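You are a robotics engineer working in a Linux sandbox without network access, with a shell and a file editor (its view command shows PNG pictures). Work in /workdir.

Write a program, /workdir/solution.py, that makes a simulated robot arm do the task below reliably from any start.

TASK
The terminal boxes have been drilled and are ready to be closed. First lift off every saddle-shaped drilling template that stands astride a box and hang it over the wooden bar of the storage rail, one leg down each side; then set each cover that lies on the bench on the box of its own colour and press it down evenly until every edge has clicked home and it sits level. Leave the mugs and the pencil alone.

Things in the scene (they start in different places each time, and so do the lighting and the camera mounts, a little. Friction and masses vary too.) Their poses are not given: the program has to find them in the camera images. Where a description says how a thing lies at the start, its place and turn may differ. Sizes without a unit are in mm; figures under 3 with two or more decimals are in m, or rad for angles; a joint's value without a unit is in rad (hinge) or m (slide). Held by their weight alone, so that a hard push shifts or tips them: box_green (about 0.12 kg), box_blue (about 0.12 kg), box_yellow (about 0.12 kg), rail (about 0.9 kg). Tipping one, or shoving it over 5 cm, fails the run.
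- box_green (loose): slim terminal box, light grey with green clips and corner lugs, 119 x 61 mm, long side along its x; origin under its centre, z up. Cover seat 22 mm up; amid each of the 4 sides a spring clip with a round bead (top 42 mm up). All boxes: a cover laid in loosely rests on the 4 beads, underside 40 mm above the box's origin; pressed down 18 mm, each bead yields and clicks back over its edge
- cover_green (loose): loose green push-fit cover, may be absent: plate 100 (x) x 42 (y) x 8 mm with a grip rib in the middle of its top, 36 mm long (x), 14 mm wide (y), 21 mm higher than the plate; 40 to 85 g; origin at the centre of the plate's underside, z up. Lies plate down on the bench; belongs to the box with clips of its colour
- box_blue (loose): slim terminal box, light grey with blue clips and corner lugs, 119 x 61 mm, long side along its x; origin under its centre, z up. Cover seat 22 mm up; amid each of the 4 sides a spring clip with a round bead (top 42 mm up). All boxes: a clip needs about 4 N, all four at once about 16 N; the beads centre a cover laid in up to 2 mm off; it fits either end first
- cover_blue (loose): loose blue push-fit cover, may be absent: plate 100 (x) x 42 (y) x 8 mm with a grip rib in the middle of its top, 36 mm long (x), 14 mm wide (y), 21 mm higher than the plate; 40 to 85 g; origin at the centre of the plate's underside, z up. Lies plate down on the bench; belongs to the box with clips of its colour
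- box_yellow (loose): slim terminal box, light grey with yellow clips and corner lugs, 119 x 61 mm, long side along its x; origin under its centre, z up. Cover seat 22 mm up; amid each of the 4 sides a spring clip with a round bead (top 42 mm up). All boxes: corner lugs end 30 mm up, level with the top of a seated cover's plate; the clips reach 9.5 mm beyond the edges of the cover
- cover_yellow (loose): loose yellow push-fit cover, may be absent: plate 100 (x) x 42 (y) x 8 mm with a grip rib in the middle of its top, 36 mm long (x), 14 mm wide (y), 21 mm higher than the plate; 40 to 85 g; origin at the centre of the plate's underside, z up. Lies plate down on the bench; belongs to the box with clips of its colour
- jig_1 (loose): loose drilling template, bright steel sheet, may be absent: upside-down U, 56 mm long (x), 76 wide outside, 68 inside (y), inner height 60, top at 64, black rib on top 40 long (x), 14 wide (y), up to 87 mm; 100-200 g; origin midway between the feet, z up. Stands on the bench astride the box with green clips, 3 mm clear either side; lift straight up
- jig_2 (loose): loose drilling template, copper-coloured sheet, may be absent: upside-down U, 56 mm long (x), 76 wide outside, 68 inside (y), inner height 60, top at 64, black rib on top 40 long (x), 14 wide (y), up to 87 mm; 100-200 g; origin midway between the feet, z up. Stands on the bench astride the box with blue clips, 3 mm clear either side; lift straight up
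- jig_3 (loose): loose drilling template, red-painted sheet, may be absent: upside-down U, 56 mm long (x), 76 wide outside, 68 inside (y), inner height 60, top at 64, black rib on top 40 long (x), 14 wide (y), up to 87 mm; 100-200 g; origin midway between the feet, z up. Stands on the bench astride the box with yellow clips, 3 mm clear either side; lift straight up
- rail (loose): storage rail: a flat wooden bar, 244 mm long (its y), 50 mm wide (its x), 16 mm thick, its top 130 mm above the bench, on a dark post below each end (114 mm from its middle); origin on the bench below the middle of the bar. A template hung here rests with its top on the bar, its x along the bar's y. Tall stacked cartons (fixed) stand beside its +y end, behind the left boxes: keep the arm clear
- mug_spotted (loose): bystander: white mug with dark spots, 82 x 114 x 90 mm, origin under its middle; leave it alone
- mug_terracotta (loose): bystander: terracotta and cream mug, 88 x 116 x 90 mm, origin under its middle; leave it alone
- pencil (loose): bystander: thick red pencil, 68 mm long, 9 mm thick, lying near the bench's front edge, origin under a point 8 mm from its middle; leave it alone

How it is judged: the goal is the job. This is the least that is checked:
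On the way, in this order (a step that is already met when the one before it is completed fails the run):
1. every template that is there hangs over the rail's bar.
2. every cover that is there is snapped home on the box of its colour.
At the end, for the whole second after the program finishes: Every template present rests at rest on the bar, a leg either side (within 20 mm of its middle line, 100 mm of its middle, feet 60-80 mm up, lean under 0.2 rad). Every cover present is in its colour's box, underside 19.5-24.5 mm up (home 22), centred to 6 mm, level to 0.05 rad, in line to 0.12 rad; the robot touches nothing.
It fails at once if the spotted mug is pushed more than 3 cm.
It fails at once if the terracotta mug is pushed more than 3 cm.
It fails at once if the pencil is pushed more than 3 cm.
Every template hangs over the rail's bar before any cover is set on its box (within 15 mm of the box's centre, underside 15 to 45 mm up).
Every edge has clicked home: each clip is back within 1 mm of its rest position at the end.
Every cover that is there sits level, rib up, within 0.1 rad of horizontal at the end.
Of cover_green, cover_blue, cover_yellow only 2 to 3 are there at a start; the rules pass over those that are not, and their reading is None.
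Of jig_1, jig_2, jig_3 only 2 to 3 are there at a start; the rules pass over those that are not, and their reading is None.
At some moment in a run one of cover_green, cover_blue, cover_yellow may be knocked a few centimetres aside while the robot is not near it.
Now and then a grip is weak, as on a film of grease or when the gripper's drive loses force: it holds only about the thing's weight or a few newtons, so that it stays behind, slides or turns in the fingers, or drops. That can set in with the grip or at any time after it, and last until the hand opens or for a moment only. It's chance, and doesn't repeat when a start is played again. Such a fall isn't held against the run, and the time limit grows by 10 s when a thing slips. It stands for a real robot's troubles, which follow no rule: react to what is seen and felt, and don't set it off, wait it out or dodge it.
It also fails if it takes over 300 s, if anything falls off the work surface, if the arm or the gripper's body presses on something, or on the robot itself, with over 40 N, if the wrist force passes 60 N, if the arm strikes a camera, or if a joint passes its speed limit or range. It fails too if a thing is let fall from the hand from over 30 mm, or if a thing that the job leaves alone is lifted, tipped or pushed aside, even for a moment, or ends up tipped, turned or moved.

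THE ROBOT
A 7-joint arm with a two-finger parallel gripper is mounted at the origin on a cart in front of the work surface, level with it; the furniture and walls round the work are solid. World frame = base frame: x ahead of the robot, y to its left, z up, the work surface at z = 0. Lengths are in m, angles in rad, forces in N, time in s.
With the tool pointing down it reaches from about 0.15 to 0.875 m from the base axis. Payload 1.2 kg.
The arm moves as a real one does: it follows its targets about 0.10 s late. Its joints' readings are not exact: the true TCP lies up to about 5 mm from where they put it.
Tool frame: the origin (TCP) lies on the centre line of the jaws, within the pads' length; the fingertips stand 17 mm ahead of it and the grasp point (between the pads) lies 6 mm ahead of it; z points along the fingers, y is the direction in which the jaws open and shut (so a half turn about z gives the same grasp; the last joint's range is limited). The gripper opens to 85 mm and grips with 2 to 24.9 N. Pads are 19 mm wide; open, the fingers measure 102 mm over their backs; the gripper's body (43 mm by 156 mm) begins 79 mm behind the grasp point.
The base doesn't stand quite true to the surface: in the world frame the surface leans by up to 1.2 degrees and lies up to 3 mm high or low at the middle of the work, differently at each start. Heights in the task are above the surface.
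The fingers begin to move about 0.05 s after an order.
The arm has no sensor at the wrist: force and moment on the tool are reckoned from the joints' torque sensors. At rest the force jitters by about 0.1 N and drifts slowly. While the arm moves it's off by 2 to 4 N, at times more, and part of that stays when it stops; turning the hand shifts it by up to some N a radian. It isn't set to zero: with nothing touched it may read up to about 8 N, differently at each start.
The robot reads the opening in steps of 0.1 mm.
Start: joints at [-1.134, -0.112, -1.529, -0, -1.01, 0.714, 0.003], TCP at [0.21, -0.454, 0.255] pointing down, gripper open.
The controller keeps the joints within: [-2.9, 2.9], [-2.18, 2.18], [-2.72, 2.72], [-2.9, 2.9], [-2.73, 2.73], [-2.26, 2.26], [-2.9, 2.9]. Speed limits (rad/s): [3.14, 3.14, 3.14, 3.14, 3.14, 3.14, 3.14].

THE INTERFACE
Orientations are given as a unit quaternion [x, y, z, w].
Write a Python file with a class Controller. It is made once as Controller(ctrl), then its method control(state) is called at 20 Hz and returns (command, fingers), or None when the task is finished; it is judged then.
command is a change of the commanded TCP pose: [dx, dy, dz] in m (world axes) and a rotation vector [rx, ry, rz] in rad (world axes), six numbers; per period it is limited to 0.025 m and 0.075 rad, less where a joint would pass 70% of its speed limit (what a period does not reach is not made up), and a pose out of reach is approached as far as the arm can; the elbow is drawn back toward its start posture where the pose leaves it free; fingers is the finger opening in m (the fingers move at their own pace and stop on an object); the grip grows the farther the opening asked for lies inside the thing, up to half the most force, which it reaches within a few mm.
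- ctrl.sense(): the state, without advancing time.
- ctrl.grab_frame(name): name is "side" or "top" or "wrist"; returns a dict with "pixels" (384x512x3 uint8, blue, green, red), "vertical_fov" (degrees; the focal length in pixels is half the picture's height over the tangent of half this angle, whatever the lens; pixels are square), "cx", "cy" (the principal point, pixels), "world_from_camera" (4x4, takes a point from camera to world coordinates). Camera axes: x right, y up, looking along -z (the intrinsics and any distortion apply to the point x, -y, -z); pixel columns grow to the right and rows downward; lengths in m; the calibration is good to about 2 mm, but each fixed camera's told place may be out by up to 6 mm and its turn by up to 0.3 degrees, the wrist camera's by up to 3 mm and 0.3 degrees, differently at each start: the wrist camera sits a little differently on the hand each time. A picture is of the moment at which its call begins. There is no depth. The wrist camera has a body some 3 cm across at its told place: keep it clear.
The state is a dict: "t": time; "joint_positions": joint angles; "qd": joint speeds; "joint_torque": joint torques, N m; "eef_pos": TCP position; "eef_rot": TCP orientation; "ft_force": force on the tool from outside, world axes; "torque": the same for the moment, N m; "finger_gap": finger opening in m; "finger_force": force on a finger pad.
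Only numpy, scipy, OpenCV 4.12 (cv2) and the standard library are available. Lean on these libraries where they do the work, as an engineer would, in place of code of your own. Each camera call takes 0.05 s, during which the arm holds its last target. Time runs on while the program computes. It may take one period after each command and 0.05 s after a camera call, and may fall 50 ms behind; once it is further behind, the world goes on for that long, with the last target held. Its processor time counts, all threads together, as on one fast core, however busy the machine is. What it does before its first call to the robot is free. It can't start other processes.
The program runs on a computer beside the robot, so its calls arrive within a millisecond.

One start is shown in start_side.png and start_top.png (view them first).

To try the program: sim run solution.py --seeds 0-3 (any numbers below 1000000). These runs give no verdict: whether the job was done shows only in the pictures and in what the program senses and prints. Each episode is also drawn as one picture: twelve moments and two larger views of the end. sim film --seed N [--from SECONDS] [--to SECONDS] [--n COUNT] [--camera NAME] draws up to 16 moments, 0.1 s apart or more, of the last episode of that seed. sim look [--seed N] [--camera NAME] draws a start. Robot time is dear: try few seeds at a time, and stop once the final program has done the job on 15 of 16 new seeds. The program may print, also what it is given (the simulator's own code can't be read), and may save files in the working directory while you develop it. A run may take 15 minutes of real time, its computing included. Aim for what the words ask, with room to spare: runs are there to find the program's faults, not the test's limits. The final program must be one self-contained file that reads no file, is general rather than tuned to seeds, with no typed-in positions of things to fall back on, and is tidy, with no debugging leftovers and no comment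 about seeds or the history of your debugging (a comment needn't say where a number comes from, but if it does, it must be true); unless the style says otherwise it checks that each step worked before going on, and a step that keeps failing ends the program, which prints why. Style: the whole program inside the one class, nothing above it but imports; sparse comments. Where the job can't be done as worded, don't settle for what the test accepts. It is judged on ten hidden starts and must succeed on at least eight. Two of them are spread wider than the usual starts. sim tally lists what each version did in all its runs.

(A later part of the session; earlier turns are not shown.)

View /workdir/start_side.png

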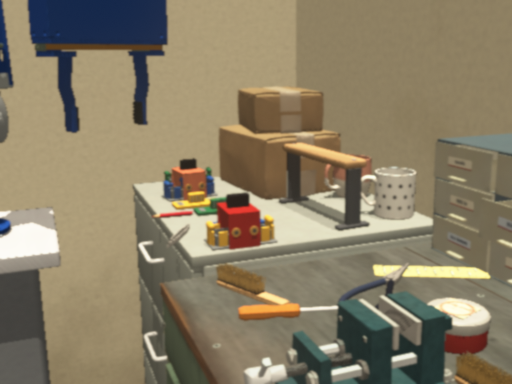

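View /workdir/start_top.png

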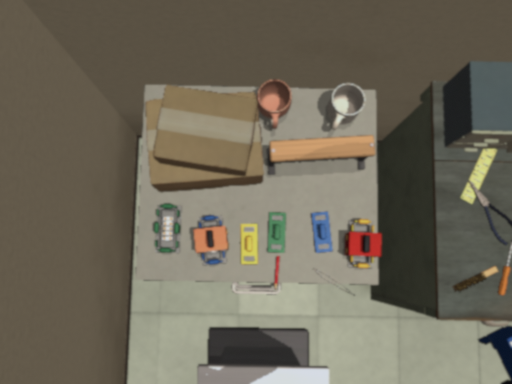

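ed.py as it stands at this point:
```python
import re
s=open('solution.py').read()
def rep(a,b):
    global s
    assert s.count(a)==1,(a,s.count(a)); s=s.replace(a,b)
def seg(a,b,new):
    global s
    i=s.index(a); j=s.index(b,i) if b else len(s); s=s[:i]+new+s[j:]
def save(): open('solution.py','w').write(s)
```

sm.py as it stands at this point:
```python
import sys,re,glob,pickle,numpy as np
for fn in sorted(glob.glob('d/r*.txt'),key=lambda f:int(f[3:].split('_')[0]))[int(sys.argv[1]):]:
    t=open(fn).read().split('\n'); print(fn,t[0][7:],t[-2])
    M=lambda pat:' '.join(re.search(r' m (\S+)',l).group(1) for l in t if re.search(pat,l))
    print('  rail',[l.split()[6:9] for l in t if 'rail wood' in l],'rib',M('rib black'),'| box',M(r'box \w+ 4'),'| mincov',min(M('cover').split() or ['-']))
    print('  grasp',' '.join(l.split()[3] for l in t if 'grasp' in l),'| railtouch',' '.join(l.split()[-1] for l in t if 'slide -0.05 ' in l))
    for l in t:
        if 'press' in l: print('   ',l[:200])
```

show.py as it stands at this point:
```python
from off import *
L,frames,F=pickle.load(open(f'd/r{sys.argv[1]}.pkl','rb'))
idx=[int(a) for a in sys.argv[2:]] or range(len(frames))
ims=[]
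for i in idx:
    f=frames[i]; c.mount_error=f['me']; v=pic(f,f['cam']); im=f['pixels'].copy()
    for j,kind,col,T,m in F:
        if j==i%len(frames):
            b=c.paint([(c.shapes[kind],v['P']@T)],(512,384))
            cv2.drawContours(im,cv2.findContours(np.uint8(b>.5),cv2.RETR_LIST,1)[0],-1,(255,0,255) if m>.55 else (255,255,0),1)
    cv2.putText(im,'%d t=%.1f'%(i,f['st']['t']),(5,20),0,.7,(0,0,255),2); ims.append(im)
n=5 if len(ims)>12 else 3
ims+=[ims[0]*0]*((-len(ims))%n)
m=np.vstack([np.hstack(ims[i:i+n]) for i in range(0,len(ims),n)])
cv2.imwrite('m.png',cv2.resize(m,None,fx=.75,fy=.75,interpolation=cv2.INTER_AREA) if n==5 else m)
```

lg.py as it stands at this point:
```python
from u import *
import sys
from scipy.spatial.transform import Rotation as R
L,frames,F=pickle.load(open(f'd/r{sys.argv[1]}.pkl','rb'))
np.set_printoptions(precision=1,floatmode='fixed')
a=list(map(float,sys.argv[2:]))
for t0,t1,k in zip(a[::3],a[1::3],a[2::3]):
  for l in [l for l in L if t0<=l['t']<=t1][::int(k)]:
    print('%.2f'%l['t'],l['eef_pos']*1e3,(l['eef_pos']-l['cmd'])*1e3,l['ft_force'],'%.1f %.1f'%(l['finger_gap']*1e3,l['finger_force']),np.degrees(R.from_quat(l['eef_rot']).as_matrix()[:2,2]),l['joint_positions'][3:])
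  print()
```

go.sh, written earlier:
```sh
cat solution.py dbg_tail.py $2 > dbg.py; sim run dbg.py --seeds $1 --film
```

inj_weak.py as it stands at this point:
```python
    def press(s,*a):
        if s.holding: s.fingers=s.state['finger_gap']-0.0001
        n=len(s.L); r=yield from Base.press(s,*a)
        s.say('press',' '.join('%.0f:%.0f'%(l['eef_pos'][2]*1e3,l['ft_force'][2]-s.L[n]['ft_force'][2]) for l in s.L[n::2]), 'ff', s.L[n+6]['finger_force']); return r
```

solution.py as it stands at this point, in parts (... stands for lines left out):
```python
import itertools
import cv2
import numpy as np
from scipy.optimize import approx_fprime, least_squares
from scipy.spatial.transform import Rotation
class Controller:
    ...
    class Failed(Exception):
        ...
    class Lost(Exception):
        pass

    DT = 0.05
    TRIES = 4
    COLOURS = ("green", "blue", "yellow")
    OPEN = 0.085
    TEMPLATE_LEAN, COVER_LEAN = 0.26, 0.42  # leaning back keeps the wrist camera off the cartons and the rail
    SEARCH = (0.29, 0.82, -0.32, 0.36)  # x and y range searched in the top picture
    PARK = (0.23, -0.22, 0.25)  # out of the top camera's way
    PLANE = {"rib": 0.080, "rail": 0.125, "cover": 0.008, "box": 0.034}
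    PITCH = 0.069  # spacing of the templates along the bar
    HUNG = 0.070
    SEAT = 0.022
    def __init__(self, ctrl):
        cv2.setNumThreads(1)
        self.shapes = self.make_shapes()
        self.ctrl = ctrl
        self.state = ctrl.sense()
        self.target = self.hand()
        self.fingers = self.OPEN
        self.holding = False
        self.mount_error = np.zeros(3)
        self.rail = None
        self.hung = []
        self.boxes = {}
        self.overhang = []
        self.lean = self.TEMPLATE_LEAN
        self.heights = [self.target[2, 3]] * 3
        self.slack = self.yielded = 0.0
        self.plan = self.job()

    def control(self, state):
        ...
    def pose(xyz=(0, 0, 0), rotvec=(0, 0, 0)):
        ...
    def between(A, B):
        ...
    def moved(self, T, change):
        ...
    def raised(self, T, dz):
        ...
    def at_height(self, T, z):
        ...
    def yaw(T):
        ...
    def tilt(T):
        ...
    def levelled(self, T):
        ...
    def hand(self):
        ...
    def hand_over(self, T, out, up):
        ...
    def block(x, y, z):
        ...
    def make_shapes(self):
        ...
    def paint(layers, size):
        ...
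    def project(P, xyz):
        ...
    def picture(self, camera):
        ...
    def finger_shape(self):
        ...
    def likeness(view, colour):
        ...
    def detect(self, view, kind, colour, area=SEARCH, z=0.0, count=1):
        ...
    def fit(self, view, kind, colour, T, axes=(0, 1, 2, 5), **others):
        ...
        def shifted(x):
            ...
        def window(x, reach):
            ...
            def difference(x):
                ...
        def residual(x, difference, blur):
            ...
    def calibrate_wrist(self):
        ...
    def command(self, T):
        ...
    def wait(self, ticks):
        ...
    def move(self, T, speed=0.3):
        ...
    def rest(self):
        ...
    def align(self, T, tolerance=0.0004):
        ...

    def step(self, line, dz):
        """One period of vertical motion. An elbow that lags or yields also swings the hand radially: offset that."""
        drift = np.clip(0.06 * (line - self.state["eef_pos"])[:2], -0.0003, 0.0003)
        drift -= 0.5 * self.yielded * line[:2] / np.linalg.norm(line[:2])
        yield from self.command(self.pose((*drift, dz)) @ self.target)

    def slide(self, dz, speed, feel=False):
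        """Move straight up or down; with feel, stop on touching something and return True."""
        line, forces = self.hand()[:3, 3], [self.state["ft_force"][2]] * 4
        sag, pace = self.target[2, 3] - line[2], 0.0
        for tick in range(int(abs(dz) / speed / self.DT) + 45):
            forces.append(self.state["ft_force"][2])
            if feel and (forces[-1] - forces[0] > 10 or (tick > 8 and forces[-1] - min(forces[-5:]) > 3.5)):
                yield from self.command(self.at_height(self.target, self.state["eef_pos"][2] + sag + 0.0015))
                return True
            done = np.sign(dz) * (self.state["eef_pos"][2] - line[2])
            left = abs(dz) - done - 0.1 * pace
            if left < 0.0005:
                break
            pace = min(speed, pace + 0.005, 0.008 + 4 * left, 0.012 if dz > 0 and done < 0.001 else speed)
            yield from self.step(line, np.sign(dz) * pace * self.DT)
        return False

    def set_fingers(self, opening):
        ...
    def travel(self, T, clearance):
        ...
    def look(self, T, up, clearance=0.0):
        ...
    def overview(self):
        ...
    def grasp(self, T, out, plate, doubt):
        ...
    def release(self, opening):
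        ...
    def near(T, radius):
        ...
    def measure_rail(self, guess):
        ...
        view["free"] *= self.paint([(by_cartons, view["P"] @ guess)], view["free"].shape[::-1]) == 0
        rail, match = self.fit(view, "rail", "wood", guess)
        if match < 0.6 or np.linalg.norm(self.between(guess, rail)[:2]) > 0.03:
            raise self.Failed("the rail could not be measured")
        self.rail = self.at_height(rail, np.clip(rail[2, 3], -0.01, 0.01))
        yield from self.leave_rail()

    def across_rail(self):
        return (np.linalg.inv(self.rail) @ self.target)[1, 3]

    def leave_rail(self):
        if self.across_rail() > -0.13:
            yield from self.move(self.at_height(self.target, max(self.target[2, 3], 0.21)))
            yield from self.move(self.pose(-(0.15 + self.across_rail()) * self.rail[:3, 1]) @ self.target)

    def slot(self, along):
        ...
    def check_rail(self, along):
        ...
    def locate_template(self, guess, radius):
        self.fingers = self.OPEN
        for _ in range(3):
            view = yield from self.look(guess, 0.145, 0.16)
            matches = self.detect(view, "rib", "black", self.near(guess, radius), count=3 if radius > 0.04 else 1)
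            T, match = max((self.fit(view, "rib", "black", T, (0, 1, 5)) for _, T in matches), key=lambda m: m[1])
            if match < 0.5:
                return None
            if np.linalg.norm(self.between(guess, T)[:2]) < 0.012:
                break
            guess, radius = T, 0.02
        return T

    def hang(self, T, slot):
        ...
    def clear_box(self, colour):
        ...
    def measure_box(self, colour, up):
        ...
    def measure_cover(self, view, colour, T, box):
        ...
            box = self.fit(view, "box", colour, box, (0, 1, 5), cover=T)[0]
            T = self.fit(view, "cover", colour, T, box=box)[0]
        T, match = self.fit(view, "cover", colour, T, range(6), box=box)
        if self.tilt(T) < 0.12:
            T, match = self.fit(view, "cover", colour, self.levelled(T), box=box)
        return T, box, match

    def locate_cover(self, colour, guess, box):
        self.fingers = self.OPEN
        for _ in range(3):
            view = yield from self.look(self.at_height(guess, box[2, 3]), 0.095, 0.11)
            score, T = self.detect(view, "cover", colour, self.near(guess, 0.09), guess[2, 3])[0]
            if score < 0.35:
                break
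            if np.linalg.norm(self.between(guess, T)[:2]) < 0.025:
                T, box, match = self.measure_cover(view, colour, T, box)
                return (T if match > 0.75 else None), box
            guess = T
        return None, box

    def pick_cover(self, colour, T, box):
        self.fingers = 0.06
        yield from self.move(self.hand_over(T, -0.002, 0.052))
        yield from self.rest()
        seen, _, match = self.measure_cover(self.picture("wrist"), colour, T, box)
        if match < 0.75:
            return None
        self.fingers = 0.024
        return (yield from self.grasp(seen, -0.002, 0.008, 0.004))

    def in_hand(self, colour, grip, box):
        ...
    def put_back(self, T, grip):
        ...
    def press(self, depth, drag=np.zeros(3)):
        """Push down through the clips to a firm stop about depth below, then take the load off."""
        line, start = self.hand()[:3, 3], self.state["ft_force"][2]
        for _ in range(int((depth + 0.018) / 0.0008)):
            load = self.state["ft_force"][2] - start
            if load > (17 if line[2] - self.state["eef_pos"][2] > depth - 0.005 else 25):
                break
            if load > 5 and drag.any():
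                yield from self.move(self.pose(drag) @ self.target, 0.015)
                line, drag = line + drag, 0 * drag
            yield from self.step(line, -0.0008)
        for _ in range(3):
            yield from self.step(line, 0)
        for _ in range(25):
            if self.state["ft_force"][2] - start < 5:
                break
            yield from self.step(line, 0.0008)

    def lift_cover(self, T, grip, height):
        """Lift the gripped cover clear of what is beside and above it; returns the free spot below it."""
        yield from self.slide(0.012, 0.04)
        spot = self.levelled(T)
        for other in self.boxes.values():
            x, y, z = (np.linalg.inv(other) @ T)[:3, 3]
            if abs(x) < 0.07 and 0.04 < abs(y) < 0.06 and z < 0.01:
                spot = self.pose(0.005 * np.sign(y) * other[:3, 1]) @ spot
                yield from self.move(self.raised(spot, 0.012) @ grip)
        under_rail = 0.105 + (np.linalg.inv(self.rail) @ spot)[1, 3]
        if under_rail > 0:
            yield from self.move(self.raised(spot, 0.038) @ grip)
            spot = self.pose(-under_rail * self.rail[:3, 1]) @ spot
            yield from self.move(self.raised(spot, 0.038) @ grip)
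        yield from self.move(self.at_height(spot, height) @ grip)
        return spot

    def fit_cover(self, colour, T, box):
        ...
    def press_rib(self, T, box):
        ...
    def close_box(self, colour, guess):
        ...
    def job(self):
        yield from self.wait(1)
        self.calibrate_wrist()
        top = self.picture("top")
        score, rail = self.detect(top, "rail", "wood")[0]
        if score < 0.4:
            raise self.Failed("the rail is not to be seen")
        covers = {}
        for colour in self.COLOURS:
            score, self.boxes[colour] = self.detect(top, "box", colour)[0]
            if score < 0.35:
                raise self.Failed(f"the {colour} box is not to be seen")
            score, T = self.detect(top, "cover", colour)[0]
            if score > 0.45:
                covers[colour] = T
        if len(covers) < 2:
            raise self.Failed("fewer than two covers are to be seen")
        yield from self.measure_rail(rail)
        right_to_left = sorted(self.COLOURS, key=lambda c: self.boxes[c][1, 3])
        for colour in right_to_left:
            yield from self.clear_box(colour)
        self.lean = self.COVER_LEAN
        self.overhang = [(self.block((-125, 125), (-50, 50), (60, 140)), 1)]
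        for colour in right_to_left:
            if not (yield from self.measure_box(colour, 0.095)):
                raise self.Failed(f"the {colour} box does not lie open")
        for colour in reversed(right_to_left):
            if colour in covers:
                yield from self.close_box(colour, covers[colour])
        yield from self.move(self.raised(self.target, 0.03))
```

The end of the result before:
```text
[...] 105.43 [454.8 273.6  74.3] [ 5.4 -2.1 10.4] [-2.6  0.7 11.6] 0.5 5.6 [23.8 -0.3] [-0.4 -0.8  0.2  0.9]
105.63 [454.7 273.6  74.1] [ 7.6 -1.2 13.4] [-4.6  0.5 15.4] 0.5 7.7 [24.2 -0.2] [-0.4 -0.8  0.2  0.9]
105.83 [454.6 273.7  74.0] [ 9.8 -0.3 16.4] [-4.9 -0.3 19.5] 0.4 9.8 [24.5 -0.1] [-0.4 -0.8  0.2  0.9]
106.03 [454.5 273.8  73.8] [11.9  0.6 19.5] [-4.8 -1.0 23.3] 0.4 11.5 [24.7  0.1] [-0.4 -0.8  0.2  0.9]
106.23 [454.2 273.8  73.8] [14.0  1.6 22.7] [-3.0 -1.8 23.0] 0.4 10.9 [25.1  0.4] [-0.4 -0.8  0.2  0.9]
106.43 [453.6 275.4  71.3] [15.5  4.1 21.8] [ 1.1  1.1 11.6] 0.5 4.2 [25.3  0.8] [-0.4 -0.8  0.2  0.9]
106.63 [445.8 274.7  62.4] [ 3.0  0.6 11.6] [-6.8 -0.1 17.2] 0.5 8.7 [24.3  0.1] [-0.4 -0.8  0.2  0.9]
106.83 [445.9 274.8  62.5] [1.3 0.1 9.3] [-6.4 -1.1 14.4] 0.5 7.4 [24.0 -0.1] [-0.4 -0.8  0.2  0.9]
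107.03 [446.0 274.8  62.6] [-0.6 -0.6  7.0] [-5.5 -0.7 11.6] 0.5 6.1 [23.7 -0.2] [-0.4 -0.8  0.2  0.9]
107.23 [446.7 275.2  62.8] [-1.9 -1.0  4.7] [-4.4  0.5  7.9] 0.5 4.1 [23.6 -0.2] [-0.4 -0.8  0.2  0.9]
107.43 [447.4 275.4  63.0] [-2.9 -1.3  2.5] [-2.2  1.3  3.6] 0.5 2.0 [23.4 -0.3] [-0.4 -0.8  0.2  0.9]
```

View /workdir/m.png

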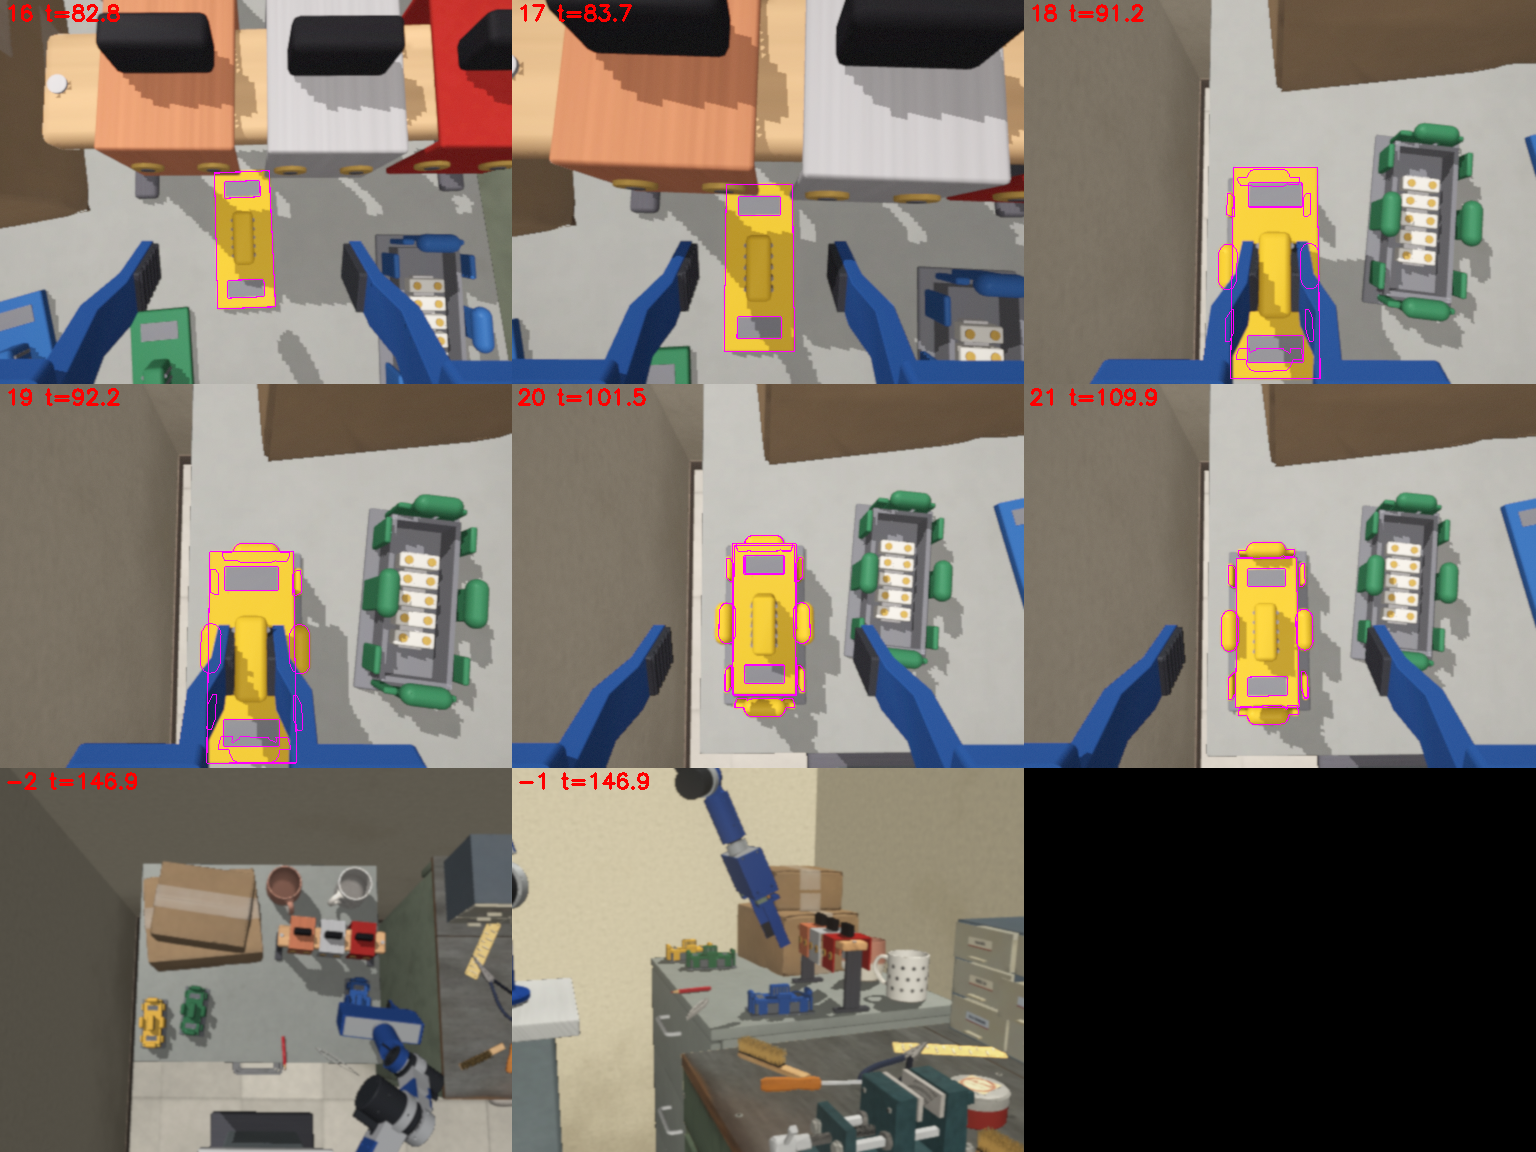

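```bash
cd /workdir; cat > e6.py <<'E'
from ed import *
seg("    TEMPLATE_LEAN","    SEARCH",'''    LEAN, STEEP_LEAN = 0.26, 0.42  # leaning back keeps the wrist camera off the cartons and the rail
''')
rep("self.lean = self.TEMPLATE_LEAN","self.lean = self.LEAN")
rep("        self.lean = self.COVER_LEAN\n","")
seg("    def step(","    def slide(",'''    def step(self, line, dz, loaded=False):
        """One period of vertical motion, offsetting the sideways swing of joints that stick or yield."""
        swing = 0.55 * line[:2] / np.linalg.norm(line[:2])
        if loaded:
            swing += 1.2 * self.target[:2, 2]
        drift = np.clip(0.06 * (line - self.state["eef_pos"])[:2], -0.0003, 0.0003)
        yield from self.command(self.pose((*(drift - self.yielded * swing), dz)) @ self.target)

''')
rep("""                yield from self.move(self.pose(drag) @ self.target, 0.015)
""","""                yield from self.move(self.pose(2 * drag) @ self.target, 0.02)
""")
rep("self.step(line, -0.0008)","self.step(line, -0.0008, loaded=True)")
rep("self.step(line, 0)","self.step(line, 0, loaded=True)")
rep("self.step(line, 0.0008)","self.step(line, 0.0008, loaded=True)")
rep("""        self.fingers = 0.06
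        yield from self.move(self.hand_over(T, -0.002, 0.052))""","""        beyond_boxes = T[0, 3] > max(other[0, 3] for other in self.boxes.values()) + 0.015
        if beyond_boxes or self.across_rail(T) > -0.105:
            self.lean = self.STEEP_LEAN
        self.fingers = 0.06
        yield from self.move(self.hand_over(T, -0.002, 0.052))""")
rep("""    def locate_cover(self, colour, guess, box):
        self.fingers = self.OPEN""","""    def locate_cover(self, colour, guess, box):
        self.fingers, self.lean = self.OPEN, self.LEAN""")
rep("""    def across_rail(self):
        return (np.linalg.inv(self.rail) @ self.target)[1, 3]""","""    def across_rail(self, T):
        return (np.linalg.inv(self.rail) @ T)[1, 3]""")
import ed
ed.s=ed.s.replace("self.across_rail()","self.across_rail(self.target)")
rep("0.105 + (np.linalg.inv(self.rail) @ spot)[1, 3]","0.105 + self.across_rail(spot)")
save()
E
python3 e6.py; sed -i "s/s.state\['finger_gap'\]-0.0001/0.01396/" inj_weak.py; sh go.sh 6-7 inj_weak.py; python3 sm.py 6;  python3 -c "
import pickle,glob
for n in glob.glob('d/r*.pkl')+glob.glob('old/r*.pkl'):
  L,fr,F=pickle.load(open(n,'rb'));x=[round(l['t']) for l in L if l['hold'] and l['finger_force']<11];print(n,len(x),sorted(set(x)))"
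```

```text
seed 6: ran (116.5 s, 1.65 s of it while the program computed)
  peaks (forces smoothed over 0.04 s; joint_speed as a share of its limit): {'wrist_N': 21.11, 'joint_speed': 0.5}
  printed:
    done after 115 s
    log 7_1544 minforce 1.4
seed 7: ran (96.45 s, 1.55 s of it while the program computed)
  peaks (forces smoothed over 0.04 s; joint_speed as a share of its limit): {'wrist_N': 21.21, 'joint_speed': 0.54}
  printed:
    done after 95 s
    log 6_1196 minforce 0.8
seed 6 drawn, picture: /workdir/pics/film_14_6.png
seed 7 drawn, picture: /workdir/pics/film_14_7.png
2 run
d/r6_1196.txt mount [ 0.11 -1.36  0.4 ]   95.0 end
  rail [['677.7', '-129.8', '-3.6']] rib 0.88 0.91 0.90 0.91 0.90 | box 0.91 0.50 0.52 0.92 0.90 0.93 | mincov 0.97
  grasp 0.1 2.8 0.7 0.6 | railtouch 151.9] 151.2]
      72.3 press 77:0 76:0 74:0 72:1 71:2 70:3 69:4 67:4 66:8 66:10 64:7 61:3 58:7 57:16 56:13 55:10 53:5 49:4 48:18 49:15 49:14 49:10 49:8 49:5 ff 1.3519207946956158
      91.0 press 69:0 69:-0 66:-1 64:-1 62:-1 61:4 61:7 60:9 59:6 55:3 53:3 52:15 51:18 52:16 51:20 51:21 48:6 43:10 43:17 43:18 43:16 43:13 43:8 43:5 ff 5.73513984578085
d/r7_1544.txt mount [0.38 0.3  1.92]  115.1 end
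  rail [['654.8', '-138.5', '-2.6']] rib 0.87 0.86 0.90 0.85 0.88 0.89 0.85 0.89 0.87 | box 0.54 0.53 0.53 0.91 0.94 0.93 | mincov 0.94
  grasp 1.0 3.3 3.5 0.8 0.0 | railtouch 152.5] 152.3] 151.7]
      92.0 press 78:0 77:1 75:0 73:0 71:0 70:5 70:8 70:11 69:10 66:2 62:2 61:12 60:18 60:16 60:19 59:12 54:2 52:18 52:18 52:18 52:15 52:12 52:6 52:4 ff 3.72310110381477
     111.6 press 75:0 75:0 72:1 71:1 69:1 68:5 68:7 67:9 65:5 62:1 59:4 58:14 58:15 58:15 58:19 58:22 58:21 53:3 50:17 49:19 49:19 49:17 50:12 50:9 50:6 50:4 ff 1.801040293299252
d/r2_1045.pkl 0 []
d/r0_1381.pkl 2 [104]
d/r4_1838.pkl 176 [87, 88, 89, 90, 91, 92, 93, 94, 95, 96]
d/r7_1544.pkl 89 [90, 91, 92, 109, 110, 111, 112]
d/r1_1705.pkl 0 []
d/r6_1196.pkl 75 [66, 70, 71, 72, 89, 90, 91]
d/r3_852.pkl 3 [127]
d/r5_1623.pkl 68 [88, 89, 90, 91, 107, 108]
old/r2_1202.pkl 0 []
old/r3_822.pkl 136 [86, 87, 88, 89, 90, 91, 92, 93]
old/r0_1104.pkl 0 []
old/r1_1028.pkl 0 []
```

```bash
cd /workdir; cat > inj_drop.py <<'E'
    held=0; count=0; opening=0
    def command(s,T):
        if s.holding and s.opening==0:
            if s.held==0: s.count+=1
            s.held+=1
            jig=not s.overhang
            if jig and not hasattr(s,'jn'): s.jn=0
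            when=PLAN.get((jig,s.count if jig else s.count-s.jn))
            if jig: s.jn=s.count
            if when and when(s): s.opening=4; s.fingers=0.017; s.say('DROP',s.state['eef_pos'])
        elif not s.holding: s.held=0
        if s.opening:
            s.opening-=1
            if s.opening==0: s.fingers=0.0; s.held=10000
        yield from Base.command(s,T)
PLAN={(True,1):lambda s:s.held==20,(True,3):lambda s:s.held==62,(True,5):lambda s:s.held<9999 and s.across_rail(s.hand())>-.1,
 (False,1):lambda s:s.held==48,(False,3):lambda s:s.held==72}
E
sh go.sh 8 inj_drop.py; f=$(ls -t d/r*.txt|head -1); grep -v "box.* 3 " $f | cut -c1-120
```

```text
seed 8: ran (18.29 s, 0.34 s of it while the program computed)
  peaks (forces smoothed over 0.04 s; joint_speed as a share of its limit): {'wrist_N': 5.97, 'joint_speed': 0.43}
  printed:
    a template slipped from the fingers
    stopped after 17 s: the template of the green box is not to be found upright
    log 8_222 minforce 0.0
seed 8 drawn, picture: /workdir/pics/film_15_8.png
1 run
   0.1 mount [-0.3  -1.6   0.25]
   3.3 fit 2 rail wood 4 633.6 -131.2 -3.4 yaw -1.705 tilt 0.000 m 0.96 d [ 1.6  6.8 -3.4]
   6.1 fit 3 box green 4 492.6 -197.0 -2.1 yaw -0.121 tilt 0.000 m 0.54 d [ 0.6  1.  -2.1]
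   6.6 fit 4 rib black 3 491.0 -197.3 0.0 yaw -0.138 tilt 0.000 m 0.88 d [ 0.  -0.3  0. ]
   9.8 slide -0.061 True [ 491.9 -197.5   81.8]
  10.2 grasp dz -1.1 0.013965
  11.1 DROP [ 0.49086655 -0.19685115  0.10244374]
  13.0 fit 5 rib black 3 566.5 -216.5 0.0 yaw -1.870 tilt 0.000 m 0.58 d [3.5 0.9 0. ]
  13.0 fit 5 rib black 3 450.0 -195.6 0.0 yaw -1.561 tilt 0.000 m 0.41 d [ 0.9 -0.3  0. ]
  13.0 fit 5 rib black 3 542.7 -175.8 0.0 yaw 0.012 tilt 0.000 m 0.36 d [ 5.6 -0.4  0. ]
  16.8 fit 6 rib black 3 582.5 -233.7 0.0 yaw -0.210 tilt 0.000 m 0.45 d [-0.1  0.7  0. ]
  16.8 end
```

```bash
cd /workdir; python3 show.py 8_222 4 5 6 -2 -1
```

View /workdir/m.png

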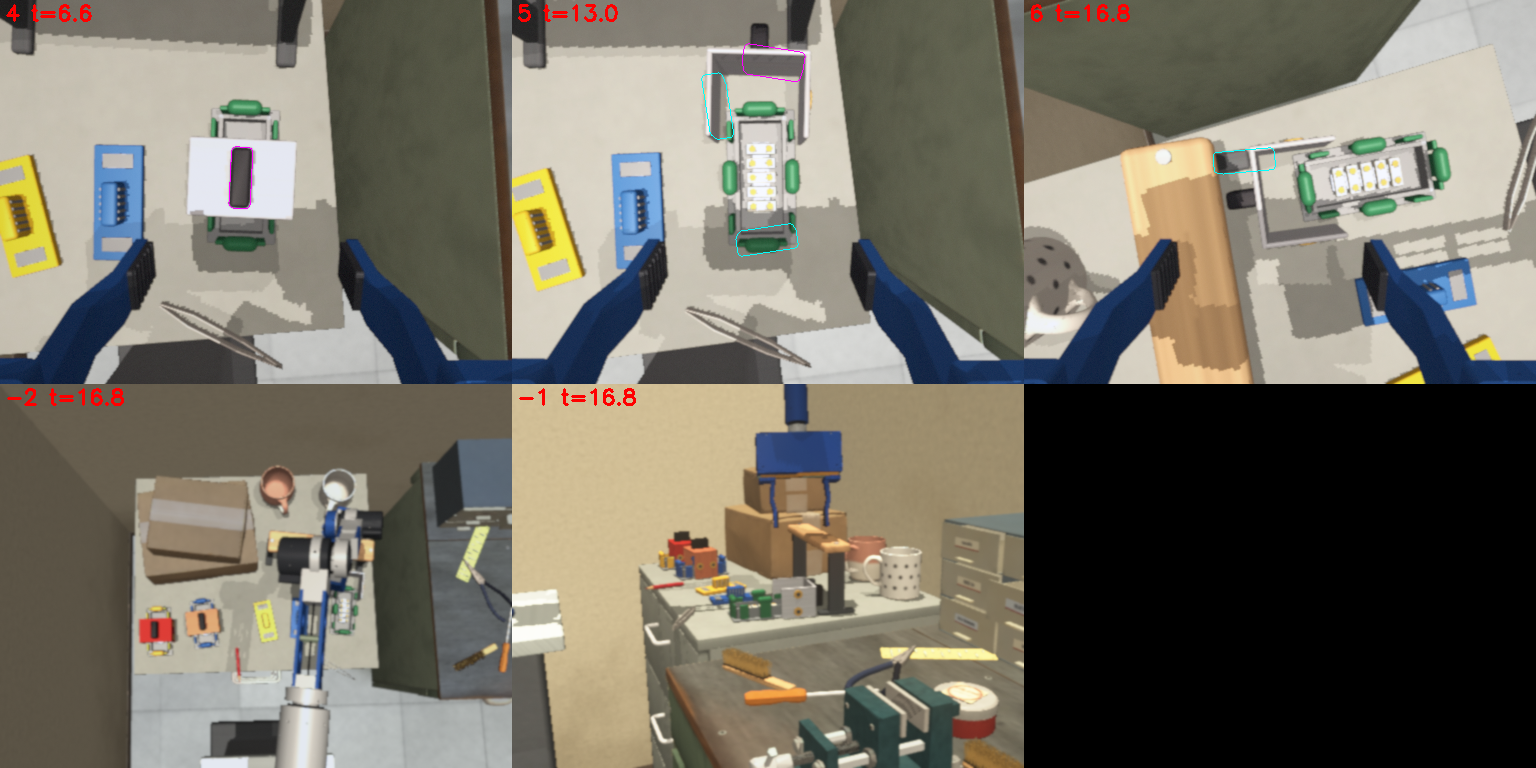

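```bash
cd /workdir; sim film --seed 8 --from 10.9 --to 12.4 --n 16 --camera side; python3 lg.py 8_222 10.9 12 1
```

```text
picture: /workdir/pics/part_0_8.png
10.94 [ 489.5 -199.3   93.6] [-0.4 -5.0 -0.1] [ 4.9 -1.4  1.0] 14.0 16.7 [14.4 -2.1] [ 0.1 -0.8  0.3 -0.3]
10.99 [ 490.0 -198.9   95.9] [ 0.1 -4.8  0.2] [ 4.8 -0.4  1.5] 14.0 16.7 [14.4 -2.1] [ 0.1 -0.8  0.3 -0.3]
11.04 [ 490.3 -198.4   98.1] [ 0.6 -4.4  0.5] [ 4.4 -0.2  1.9] 14.0 16.7 [14.5 -2.1] [ 0.1 -0.8  0.3 -0.3]
11.09 [ 490.6 -197.7  100.3] [ 1.0 -3.9  0.7] [ 4.8 -0.4  0.8] 14.0 16.7 [14.5 -2.1] [ 0.1 -0.8  0.3 -0.3]
11.14 [ 490.9 -196.9  102.4] [ 1.3 -3.2  0.8] [ 4.5 -0.0 -0.2] 14.0 16.7 [14.6 -2.0] [ 0.1 -0.8  0.3 -0.3]
11.19 [ 491.1 -196.0  104.6] [ 1.6 -2.4  0.9] [ 4.3  0.8 -0.2] 14.0 16.7 [14.6 -2.0] [ 0.1 -0.8  0.3 -0.3]
11.24 [ 491.7 -195.8  107.1] [ 2.3 -2.1  1.4] [4.6 1.1 0.4] 15.8 0.0 [14.7 -2.0] [ 0.1 -0.8  0.3 -0.3]
11.29 [ 492.2 -195.7  109.6] [ 3.1 -2.1  2.0] [4.5 1.0 1.1] 16.6 0.0 [14.8 -2.0] [ 0.1 -0.8  0.3 -0.3]
11.34 [ 492.0 -195.5  111.7] [ 3.2 -2.0  2.0] [4.7 0.6 1.4] 16.8 0.0 [14.8 -2.0] [ 0.1 -0.8  0.3 -0.3]
11.39 [ 491.5 -195.4  113.6] [ 2.8 -1.8  1.9] [4.8 0.6 0.1] 14.2 0.0 [14.7 -2.0] [ 0.1 -0.8  0.3 -0.3]
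11.44 [ 491.1 -195.4  115.4] [ 2.4 -1.7  1.7] [4.1 1.0 0.5] 8.9 0.0 [14.7 -2.0] [ 0.1 -0.8  0.3 -0.3]
11.49 [ 490.9 -195.5  117.2] [ 2.2 -1.8  2.6] [ 4.5  0.3 -0.0] 3.6 0.0 [14.7 -2.0] [ 0.1 -0.8  0.3 -0.3]
11.54 [ 490.9 -195.6  118.9] [ 2.2 -1.9  1.5] [ 4.7 -0.6 -0.2] 6.4 0.0 [14.7 -2.0] [ 0.1 -0.8  0.3 -0.3]
11.59 [ 490.4 -195.6  120.5] [ 1.7 -1.9 -1.2] [ 4.8 -0.7 -0.1] 11.6 0.0 [14.6 -2.0] [ 0.1 -0.8  0.3 -0.3]
11.64 [ 489.9 -195.5  123.0] [ 1.2 -1.8 -4.2] [ 5.3 -0.8  0.0] 17.6 0.0 [14.5 -2.0] [ 0.1 -0.8  0.4 -0.3]
11.69 [ 489.9 -195.4  127.2] [ 1.2 -1.7 -6.3] [ 4.5 -0.8  0.3] 23.9 0.0 [14.5 -2.0] [ 0.1 -0.8  0.4 -0.3]
11.74 [ 490.0 -195.5  132.8] [ 1.4 -1.8 -7.4] [ 4.7 -0.6  1.8] 30.5 0.0 [14.5 -2.0] [ 0.1 -0.9  0.4 -0.3]
11.79 [ 490.3 -195.6  139.1] [ 1.6 -2.0 -7.3] [ 4.6 -1.2  1.6] 36.9 0.0 [14.6 -2.0] [ 0.1 -0.9  0.4 -0.3]
11.84 [ 490.6 -195.8  145.8] [ 1.9 -2.1 -6.2] [ 3.9 -0.5  1.7] 43.4 0.0 [14.6 -2.0] [ 0.1 -0.9  0.4 -0.3]
11.89 [ 490.8 -195.9  152.1] [ 2.1 -2.2 -4.2] [ 4.5 -0.9  1.5] 49.9 0.0 [14.7 -2.0] [ 0.1 -0.9  0.4 -0.3]
11.94 [ 491.0 -196.0  157.6] [ 2.3 -2.3 -1.4] [ 4.7 -1.2  1.6] 56.4 0.0 [14.7 -2.1] [ 0.1 -0.9  0.4 -0.3]
11.99 [ 491.1 -196.1  161.7] [ 2.4 -2.4  1.7] [ 4.2 -1.2  2.1] 62.9 0.0 [14.7 -2.1] [ 0.1 -0.9  0.4 -0.3]
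```

View /workdir/pics/part_0_8.png

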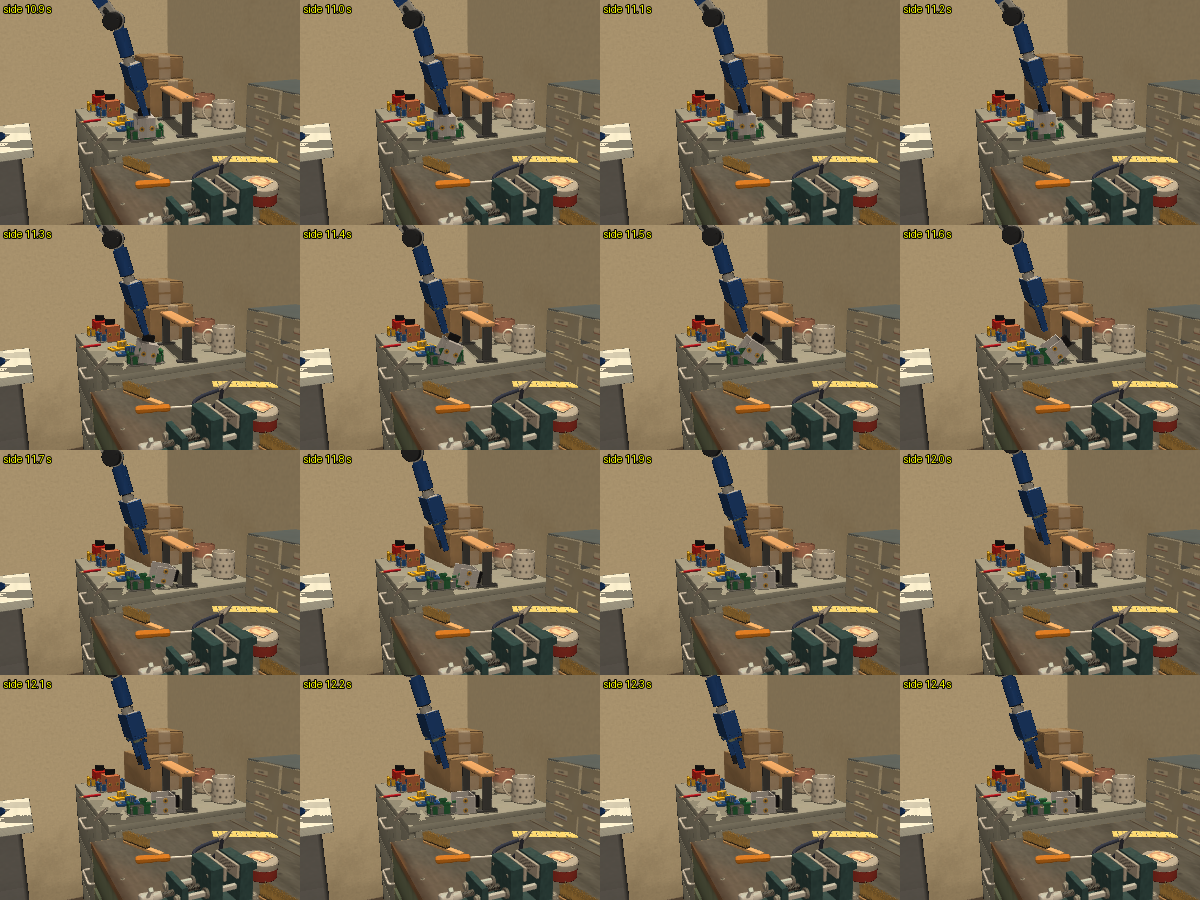

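```bash
cd /workdir; cat > e7.py <<'E'
from ed import *
rep("""            view = yield from self.look(guess, 0.145, 0.16)
""","""            view = yield from self.look(guess, 0.145 if self.across_rail(guess) < -0.11 else 0.19, 0.16)
""")
rep("""            if match < 0.5:
                return None
            if np.linalg.norm(self.between(guess, T)[:2]) < 0.012:
                break
            guess, radius = T, 0.02
        return T
""","""            if match < 0.5 or np.linalg.norm(self.between(guess, T)[:2]) < 0.012:
                break
            guess, radius = T, 0.02
        return T if match > 0.65 else None
""")
save()
E
python3 e7.py; sed -i '/^PLAN/,$d' inj_drop.py; cp inj_drop.py inj2.py; cat >> inj_drop.py <<'E'
PLAN={(True,1):lambda s:s.held==8,(True,3):lambda s:s.held<9999 and s.across_rail(s.hand())>-.004,
 (False,1):lambda s:s.held==48,(False,3):lambda s:s.held==80}
E
cat >> inj2.py <<'E'
PLAN={(True,2):lambda s:s.held==70,(True,4):lambda s:s.held<9999 and s.across_rail(s.hand())>-.125 and s.hand()[2,3]>.17,
 (False,1):lambda s:s.held==55,(False,3):lambda s:s.held==62}
E
sh go.sh 8 inj_drop.py; f=$(ls -t d/r*.txt|head -1); grep -v "box.* 3 " $f | cut -c1-120;sh go.sh 9 inj2.py; f=$(ls -t d/r*.txt|head -1); grep -v "box.* 3 " $f | cut -c1-120
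```

```text
seed 8: ran (69.7 s, 0.45 s of it while the program computed)
  peaks (forces smoothed over 0.04 s; joint_speed as a share of its limit): {'wrist_N': 6.38, 'joint_speed': 0.5}
  printed:
    a template slipped from the fingers
    stopped after 68 s: the template of the yellow box is not to be found upright
    log 9_326 minforce 0.0
seed 8 drawn, picture: /workdir/pics/film_16_8.png
1 run
   0.1 mount [-0.3  -1.6   0.25]
   3.4 fit 2 rail wood 4 633.6 -131.2 -3.5 yaw -1.705 tilt 0.000 m 0.96 d [ 1.6  6.8 -3.5]
   6.2 fit 3 box green 4 492.5 -197.0 -2.6 yaw -0.123 tilt 0.000 m 0.54 d [ 0.5  1.  -2.6]
   6.8 fit 4 rib black 3 491.0 -197.3 0.0 yaw -0.137 tilt 0.000 m 0.88 d [ 0.  -0.3  0. ]
   9.9 slide -0.061 True [ 491.9 -197.5   81.8]
  10.3 grasp dz -1.1 0.013965
  10.7 DROP [ 0.48659592 -0.19576977  0.08258422]
  18.9 slide -0.06 False [644.3 -62.9 178.7]
  19.9 slide -0.05 True [644.3 -62.7 157.6]
  22.9 fit 5 rib black 3 645.4 -60.4 66.5 yaw -1.707 tilt 0.000 m 0.85 d [-0.4 -0.6  0. ]
  27.2 fit 6 box blue 4 468.1 148.1 -2.9 yaw 0.095 tilt 0.000 m 0.52 d [ 0.1  0.1 -2.9]
  27.8 fit 7 rib black 3 468.5 148.0 0.0 yaw 0.096 tilt 0.000 m 0.87 d [-0.5 -1.   0. ]
  31.1 slide -0.061 True [469.  148.3  81.4]
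  31.4 grasp dz -1.5 0.013965
  40.0 slide -0.06 False [ 635.8 -128.3  178.7]
  41.5 slide -0.05 True [ 635.8 -128.1  150.6]
  45.5 fit 8 rib black 3 645.2 -60.3 66.5 yaw -1.706 tilt 0.000 m 0.85 d [1.  0.8 0. ]
  45.5 fit 8 rib black 3 630.7 -128.6 66.5 yaw -1.705 tilt 0.000 m 0.86 d [-0.2 -1.1  0. ]
  49.6 fit 9 box yellow 4 451.1 258.5 -2.7 yaw 0.020 tilt 0.000 m 0.54 d [-0.9  0.5 -2.7]
  50.1 fit 10 rib black 3 451.5 258.7 0.0 yaw 0.006 tilt 0.000 m 0.88 d [-1.5 -0.3  0. ]
  53.6 slide -0.061 True [451.7 259.2  81.3]
  54.0 grasp dz -1.6 0.013965
  60.1 DROP [ 0.62387553 -0.19916505  0.24103407]
  62.2 fit 11 rib black 3 645.6 -60.6 66.5 yaw -1.710 tilt 0.000 m 0.85 d [-0.6  0.5  0. ]
  62.2 fit 11 rib black 3 633.3 -127.5 66.5 yaw -1.659 tilt 0.000 m 0.85 d [0.4 0.6 0. ]
  62.2 fit 11 rib black 3 654.7 -228.4 66.5 yaw -0.934 tilt 0.000 m 0.26 d [ 5. -6.  0.]
  65.2 fit 12 rib black 3 636.8 -108.7 0.0 yaw -1.662 tilt 0.000 m 0.68 d [ 0.7 12.9  0. ]
  65.2 fit 12 rib black 3 663.1 -262.0 0.0 yaw -0.139 tilt 0.000 m 0.26 d [3.  1.6 0. ]
  65.2 fit 12 rib black 3 559.3 -199.2 0.0 yaw -1.676 tilt 0.000 m 0.25 d [-0.8 -1.6  0. ]
  67.5 fit 13 rib black 3 631.7 -133.4 0.0 yaw -1.660 tilt 0.000 m 0.62 d [-1.  -4.7  0. ]
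  68.2 fit 14 rib black 3 633.7 -129.4 0.0 yaw -1.657 tilt 0.000 m 0.57 d [0.  1.9 0. ]
  68.2 end
seed 9: ran (129.23 s, 2.43 s of it while the program computed)
  peaks (forces smoothed over 0.04 s; joint_speed as a share of its limit): {'wrist_N': 8.87, 'joint_speed': 0.61}
  printed:
    a template slipped from the fingers
    the blue cover slipped from the fingers
    stopped after 128 s: the blue cover could not be snapped home
    log 10_811 minforce 0.0
seed 9 drawn, picture: /workdir/pics/film_17_9.png
1 run
   0.1 mount [0.63 0.76 0.99]
   4.0 fit 2 rail wood 4 634.2 -137.3 -2.1 yaw -1.423 tilt 0.000 m 0.98 d [-5.8  2.7 -2.1]
   6.3 fit 3 box yellow 4 499.5 -197.5 -0.0 yaw 0.099 tilt 0.000 m 0.54 d [-0.5  0.5 -0. ]
   6.8 fit 4 rib black 3 499.0 -196.7 0.0 yaw 0.096 tilt 0.000 m 0.90 d [-0.   0.3  0. ]
   9.8 slide -0.061 True [ 498.6 -197.2   83. ]
  10.1 grasp dz 0.2 0.013965
  18.6 slide -0.06 False [624.9 -68.2 180.4]
  20.1 slide -0.05 True [624.9 -68.2 150.8]
  23.1 fit 5 rib black 3 620.9 -69.3 67.9 yaw -1.411 tilt 0.000 m 0.88 d [-0.2  0.7  0. ]
  26.7 fit 6 box green 4 461.0 173.4 -0.9 yaw -0.040 tilt 0.000 m 0.86 d [-1.  -0.6 -0.9]
  27.9 fit 7 box blue 4 476.8 279.3 -2.8 yaw 0.063 tilt 0.000 m 0.52 d [ 0.8  1.3 -2.8]
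  28.8 fit 8 rib black 3 477.3 279.7 0.0 yaw 0.075 tilt 0.000 m 0.85 d [0.3 0.7 0. ]
  31.9 slide -0.061 True [477.4 279.5  79.8]
  32.2 grasp dz -3.1 0.013965
  35.7 DROP [0.48268342 0.03492237 0.15370421]
  38.0 fit 9 rib black 3 449.2 -15.7 0.0 yaw -1.462 tilt 0.000 m 0.90 d [-1.1  1.1  0. ]
  38.0 fit 9 rib black 3 581.9 -34.6 0.0 yaw 0.176 tilt 0.000 m 0.71 d [19.6  2.3  0. ]
  38.0 fit 9 rib black 3 566.6 12.8 0.0 yaw -1.093 tilt 0.000 m 0.16 d [ 4.3 -2.3  0. ]
  39.1 fit 10 rib black 3 449.0 -16.3 0.0 yaw -1.429 tilt 0.000 m 0.92 d [-0.2 -0.6  0. ]
  42.1 slide -0.061 True [449.1 -16.   85.6]
  42.5 grasp dz 2.7 0.013965
  49.8 slide -0.06 False [ 634.9 -135.1  180. ]
  51.0 slide -0.05 True [ 635.2 -135.3  155.5]
  54.2 fit 11 rib black 3 620.8 -69.4 67.9 yaw -1.411 tilt 0.000 m 0.88 d [-0.2  0.4  0. ]
  54.2 fit 11 rib black 3 636.0 -141.4 67.9 yaw -1.402 tilt 0.000 m 0.90 d [ 0.9 -1.3  0. ]
  58.1 fit 12 box yellow 4 499.3 -197.9 0.9 yaw 0.098 tilt 0.000 m 0.91 d [-0.7  0.1  0.9]
  60.9 fit 13 box green 4 460.8 173.1 -1.3 yaw -0.041 tilt 0.000 m 0.87 d [-0.2 -0.3 -0.4]
  62.0 fit 14 box blue 4 476.7 278.9 -2.7 yaw 0.061 tilt 0.000 m 0.91 d [ 0.7  0.9 -2.7]
  65.6 fit 16 cover blue 6 377.0 51.3 -1.2 yaw -0.062 tilt 0.002 m 0.98 d [-1.  -0.7 -1.2]
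  65.6 fit 16 cover blue 4 377.0 51.2 -1.2 yaw -0.063 tilt 0.000 m 0.98 d [-0. -0.  0.]
  66.9 fit 17 cover blue 6 376.5 51.6 -0.9 yaw -0.060 tilt 0.056 m 0.97 d [-0.5  0.4  0.2]
  66.9 fit 17 cover blue 4 376.8 51.7 0.6 yaw -0.062 tilt 0.000 m 0.96 d [0.3 0.  1.5]
  69.6 slide -0.037 True [379.9  51.4  26.8]
  70.0 grasp dz -0.6 0.013965
  72.7 DROP [0.47810496 0.27621541 0.09700841]
  74.3 fit 18 cover blue 4 479.5 280.3 -8.3 yaw -0.780 tilt 0.000 m 0.60 d [ 1.9 -0.4 -5.7]
  74.3 fit 18 cover blue 4 480.3 280.7 -19.6 yaw -0.665 tilt 0.000 m 0.57 d [  0.8   0.4 -11.3]
  74.3 fit 18 cover blue 6 482.8 281.0 -22.0 yaw -0.496 tilt 0.287 m 0.57 d [ 2.4  0.3 -2.4]
  82.2 fit 20 cover blue 4 477.4 278.7 -8.5 yaw -0.764 tilt 0.000 m 0.61 d [ 1.4 -1.3 -5.8]
  82.2 fit 20 cover blue 4 477.7 278.8 -12.4 yaw -0.672 tilt 0.000 m 0.59 d [ 0.3  0.1 -3.9]
  82.2 fit 20 cover blue 6 479.0 279.9 -4.2 yaw -0.390 tilt 0.471 m 0.60 d [1.3 1.1 8.2]
  90.5 fit 22 cover blue 4 477.4 278.7 -8.9 yaw -0.761 tilt 0.000 m 0.61 d [ 1.4 -1.3 -6.3]
  90.5 fit 22 cover blue 4 478.2 279.7 -8.5 yaw -0.602 tilt 0.000 m 0.58 d [0.9 1.  0.5]
  90.5 fit 22 cover blue 6 477.1 278.9 0.3 yaw -0.233 tilt 0.730 m 0.66 d [-1.1 -0.8  8.8]
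  98.7 fit 24 cover blue 4 477.3 278.6 -9.6 yaw -0.762 tilt 0.000 m 0.61 d [ 1.3 -1.4 -7. ]
  98.7 fit 24 cover blue 4 477.8 278.9 -11.4 yaw -0.624 tilt 0.000 m 0.58 d [ 0.5  0.3 -1.8]
  98.7 fit 24 cover blue 6 479.0 281.4 -6.4 yaw -0.360 tilt 0.270 m 0.60 d [1.2 2.5 5. ]
 106.9 fit 26 cover blue 4 477.5 278.8 -8.6 yaw -0.763 tilt 0.000 m 0.61 d [ 1.5 -1.2 -5.9]
 106.9 fit 26 cover blue 4 477.9 278.9 -11.6 yaw -0.632 tilt 0.000 m 0.58 d [ 0.5  0.2 -3.1]
 106.9 fit 26 cover blue 6 481.3 282.0 -19.9 yaw -0.328 tilt 0.075 m 0.61 d [ 3.3  3.1 -8.3]
 106.9 fit 26 cover blue 4 480.6 277.3 -24.6 yaw -0.095 tilt 0.000 m 0.67 d [-0.6 -4.7 -4.7]
 115.2 fit 28 cover blue 4 477.5 278.9 -10.8 yaw -0.762 tilt 0.000 m 0.61 d [ 1.5 -1.1 -8.2]
 115.2 fit 28 cover blue 4 477.8 279.0 -15.8 yaw -0.635 tilt 0.000 m 0.58 d [ 0.3  0.2 -5. ]
 115.2 fit 28 cover blue 6 479.8 280.4 -10.2 yaw -0.397 tilt 0.270 m 0.58 d [2.  1.3 5.6]
 123.3 fit 30 cover blue 4 477.5 278.9 -7.4 yaw -0.775 tilt 0.000 m 0.61 d [ 1.5 -1.1 -4.7]
 123.3 fit 30 cover blue 4 477.8 278.9 -10.2 yaw -0.684 tilt 0.000 m 0.59 d [ 0.3 -0.  -2.8]
 123.3 fit 30 cover blue 6 478.9 280.6 -6.9 yaw -0.475 tilt 0.052 m 0.57 d [1.  1.7 3.3]
 123.3 fit 30 cover blue 4 475.0 279.1 -0.3 yaw -0.108 tilt 0.000 m 0.72 d [-3.9 -1.5  6.6]
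 127.8 end
```

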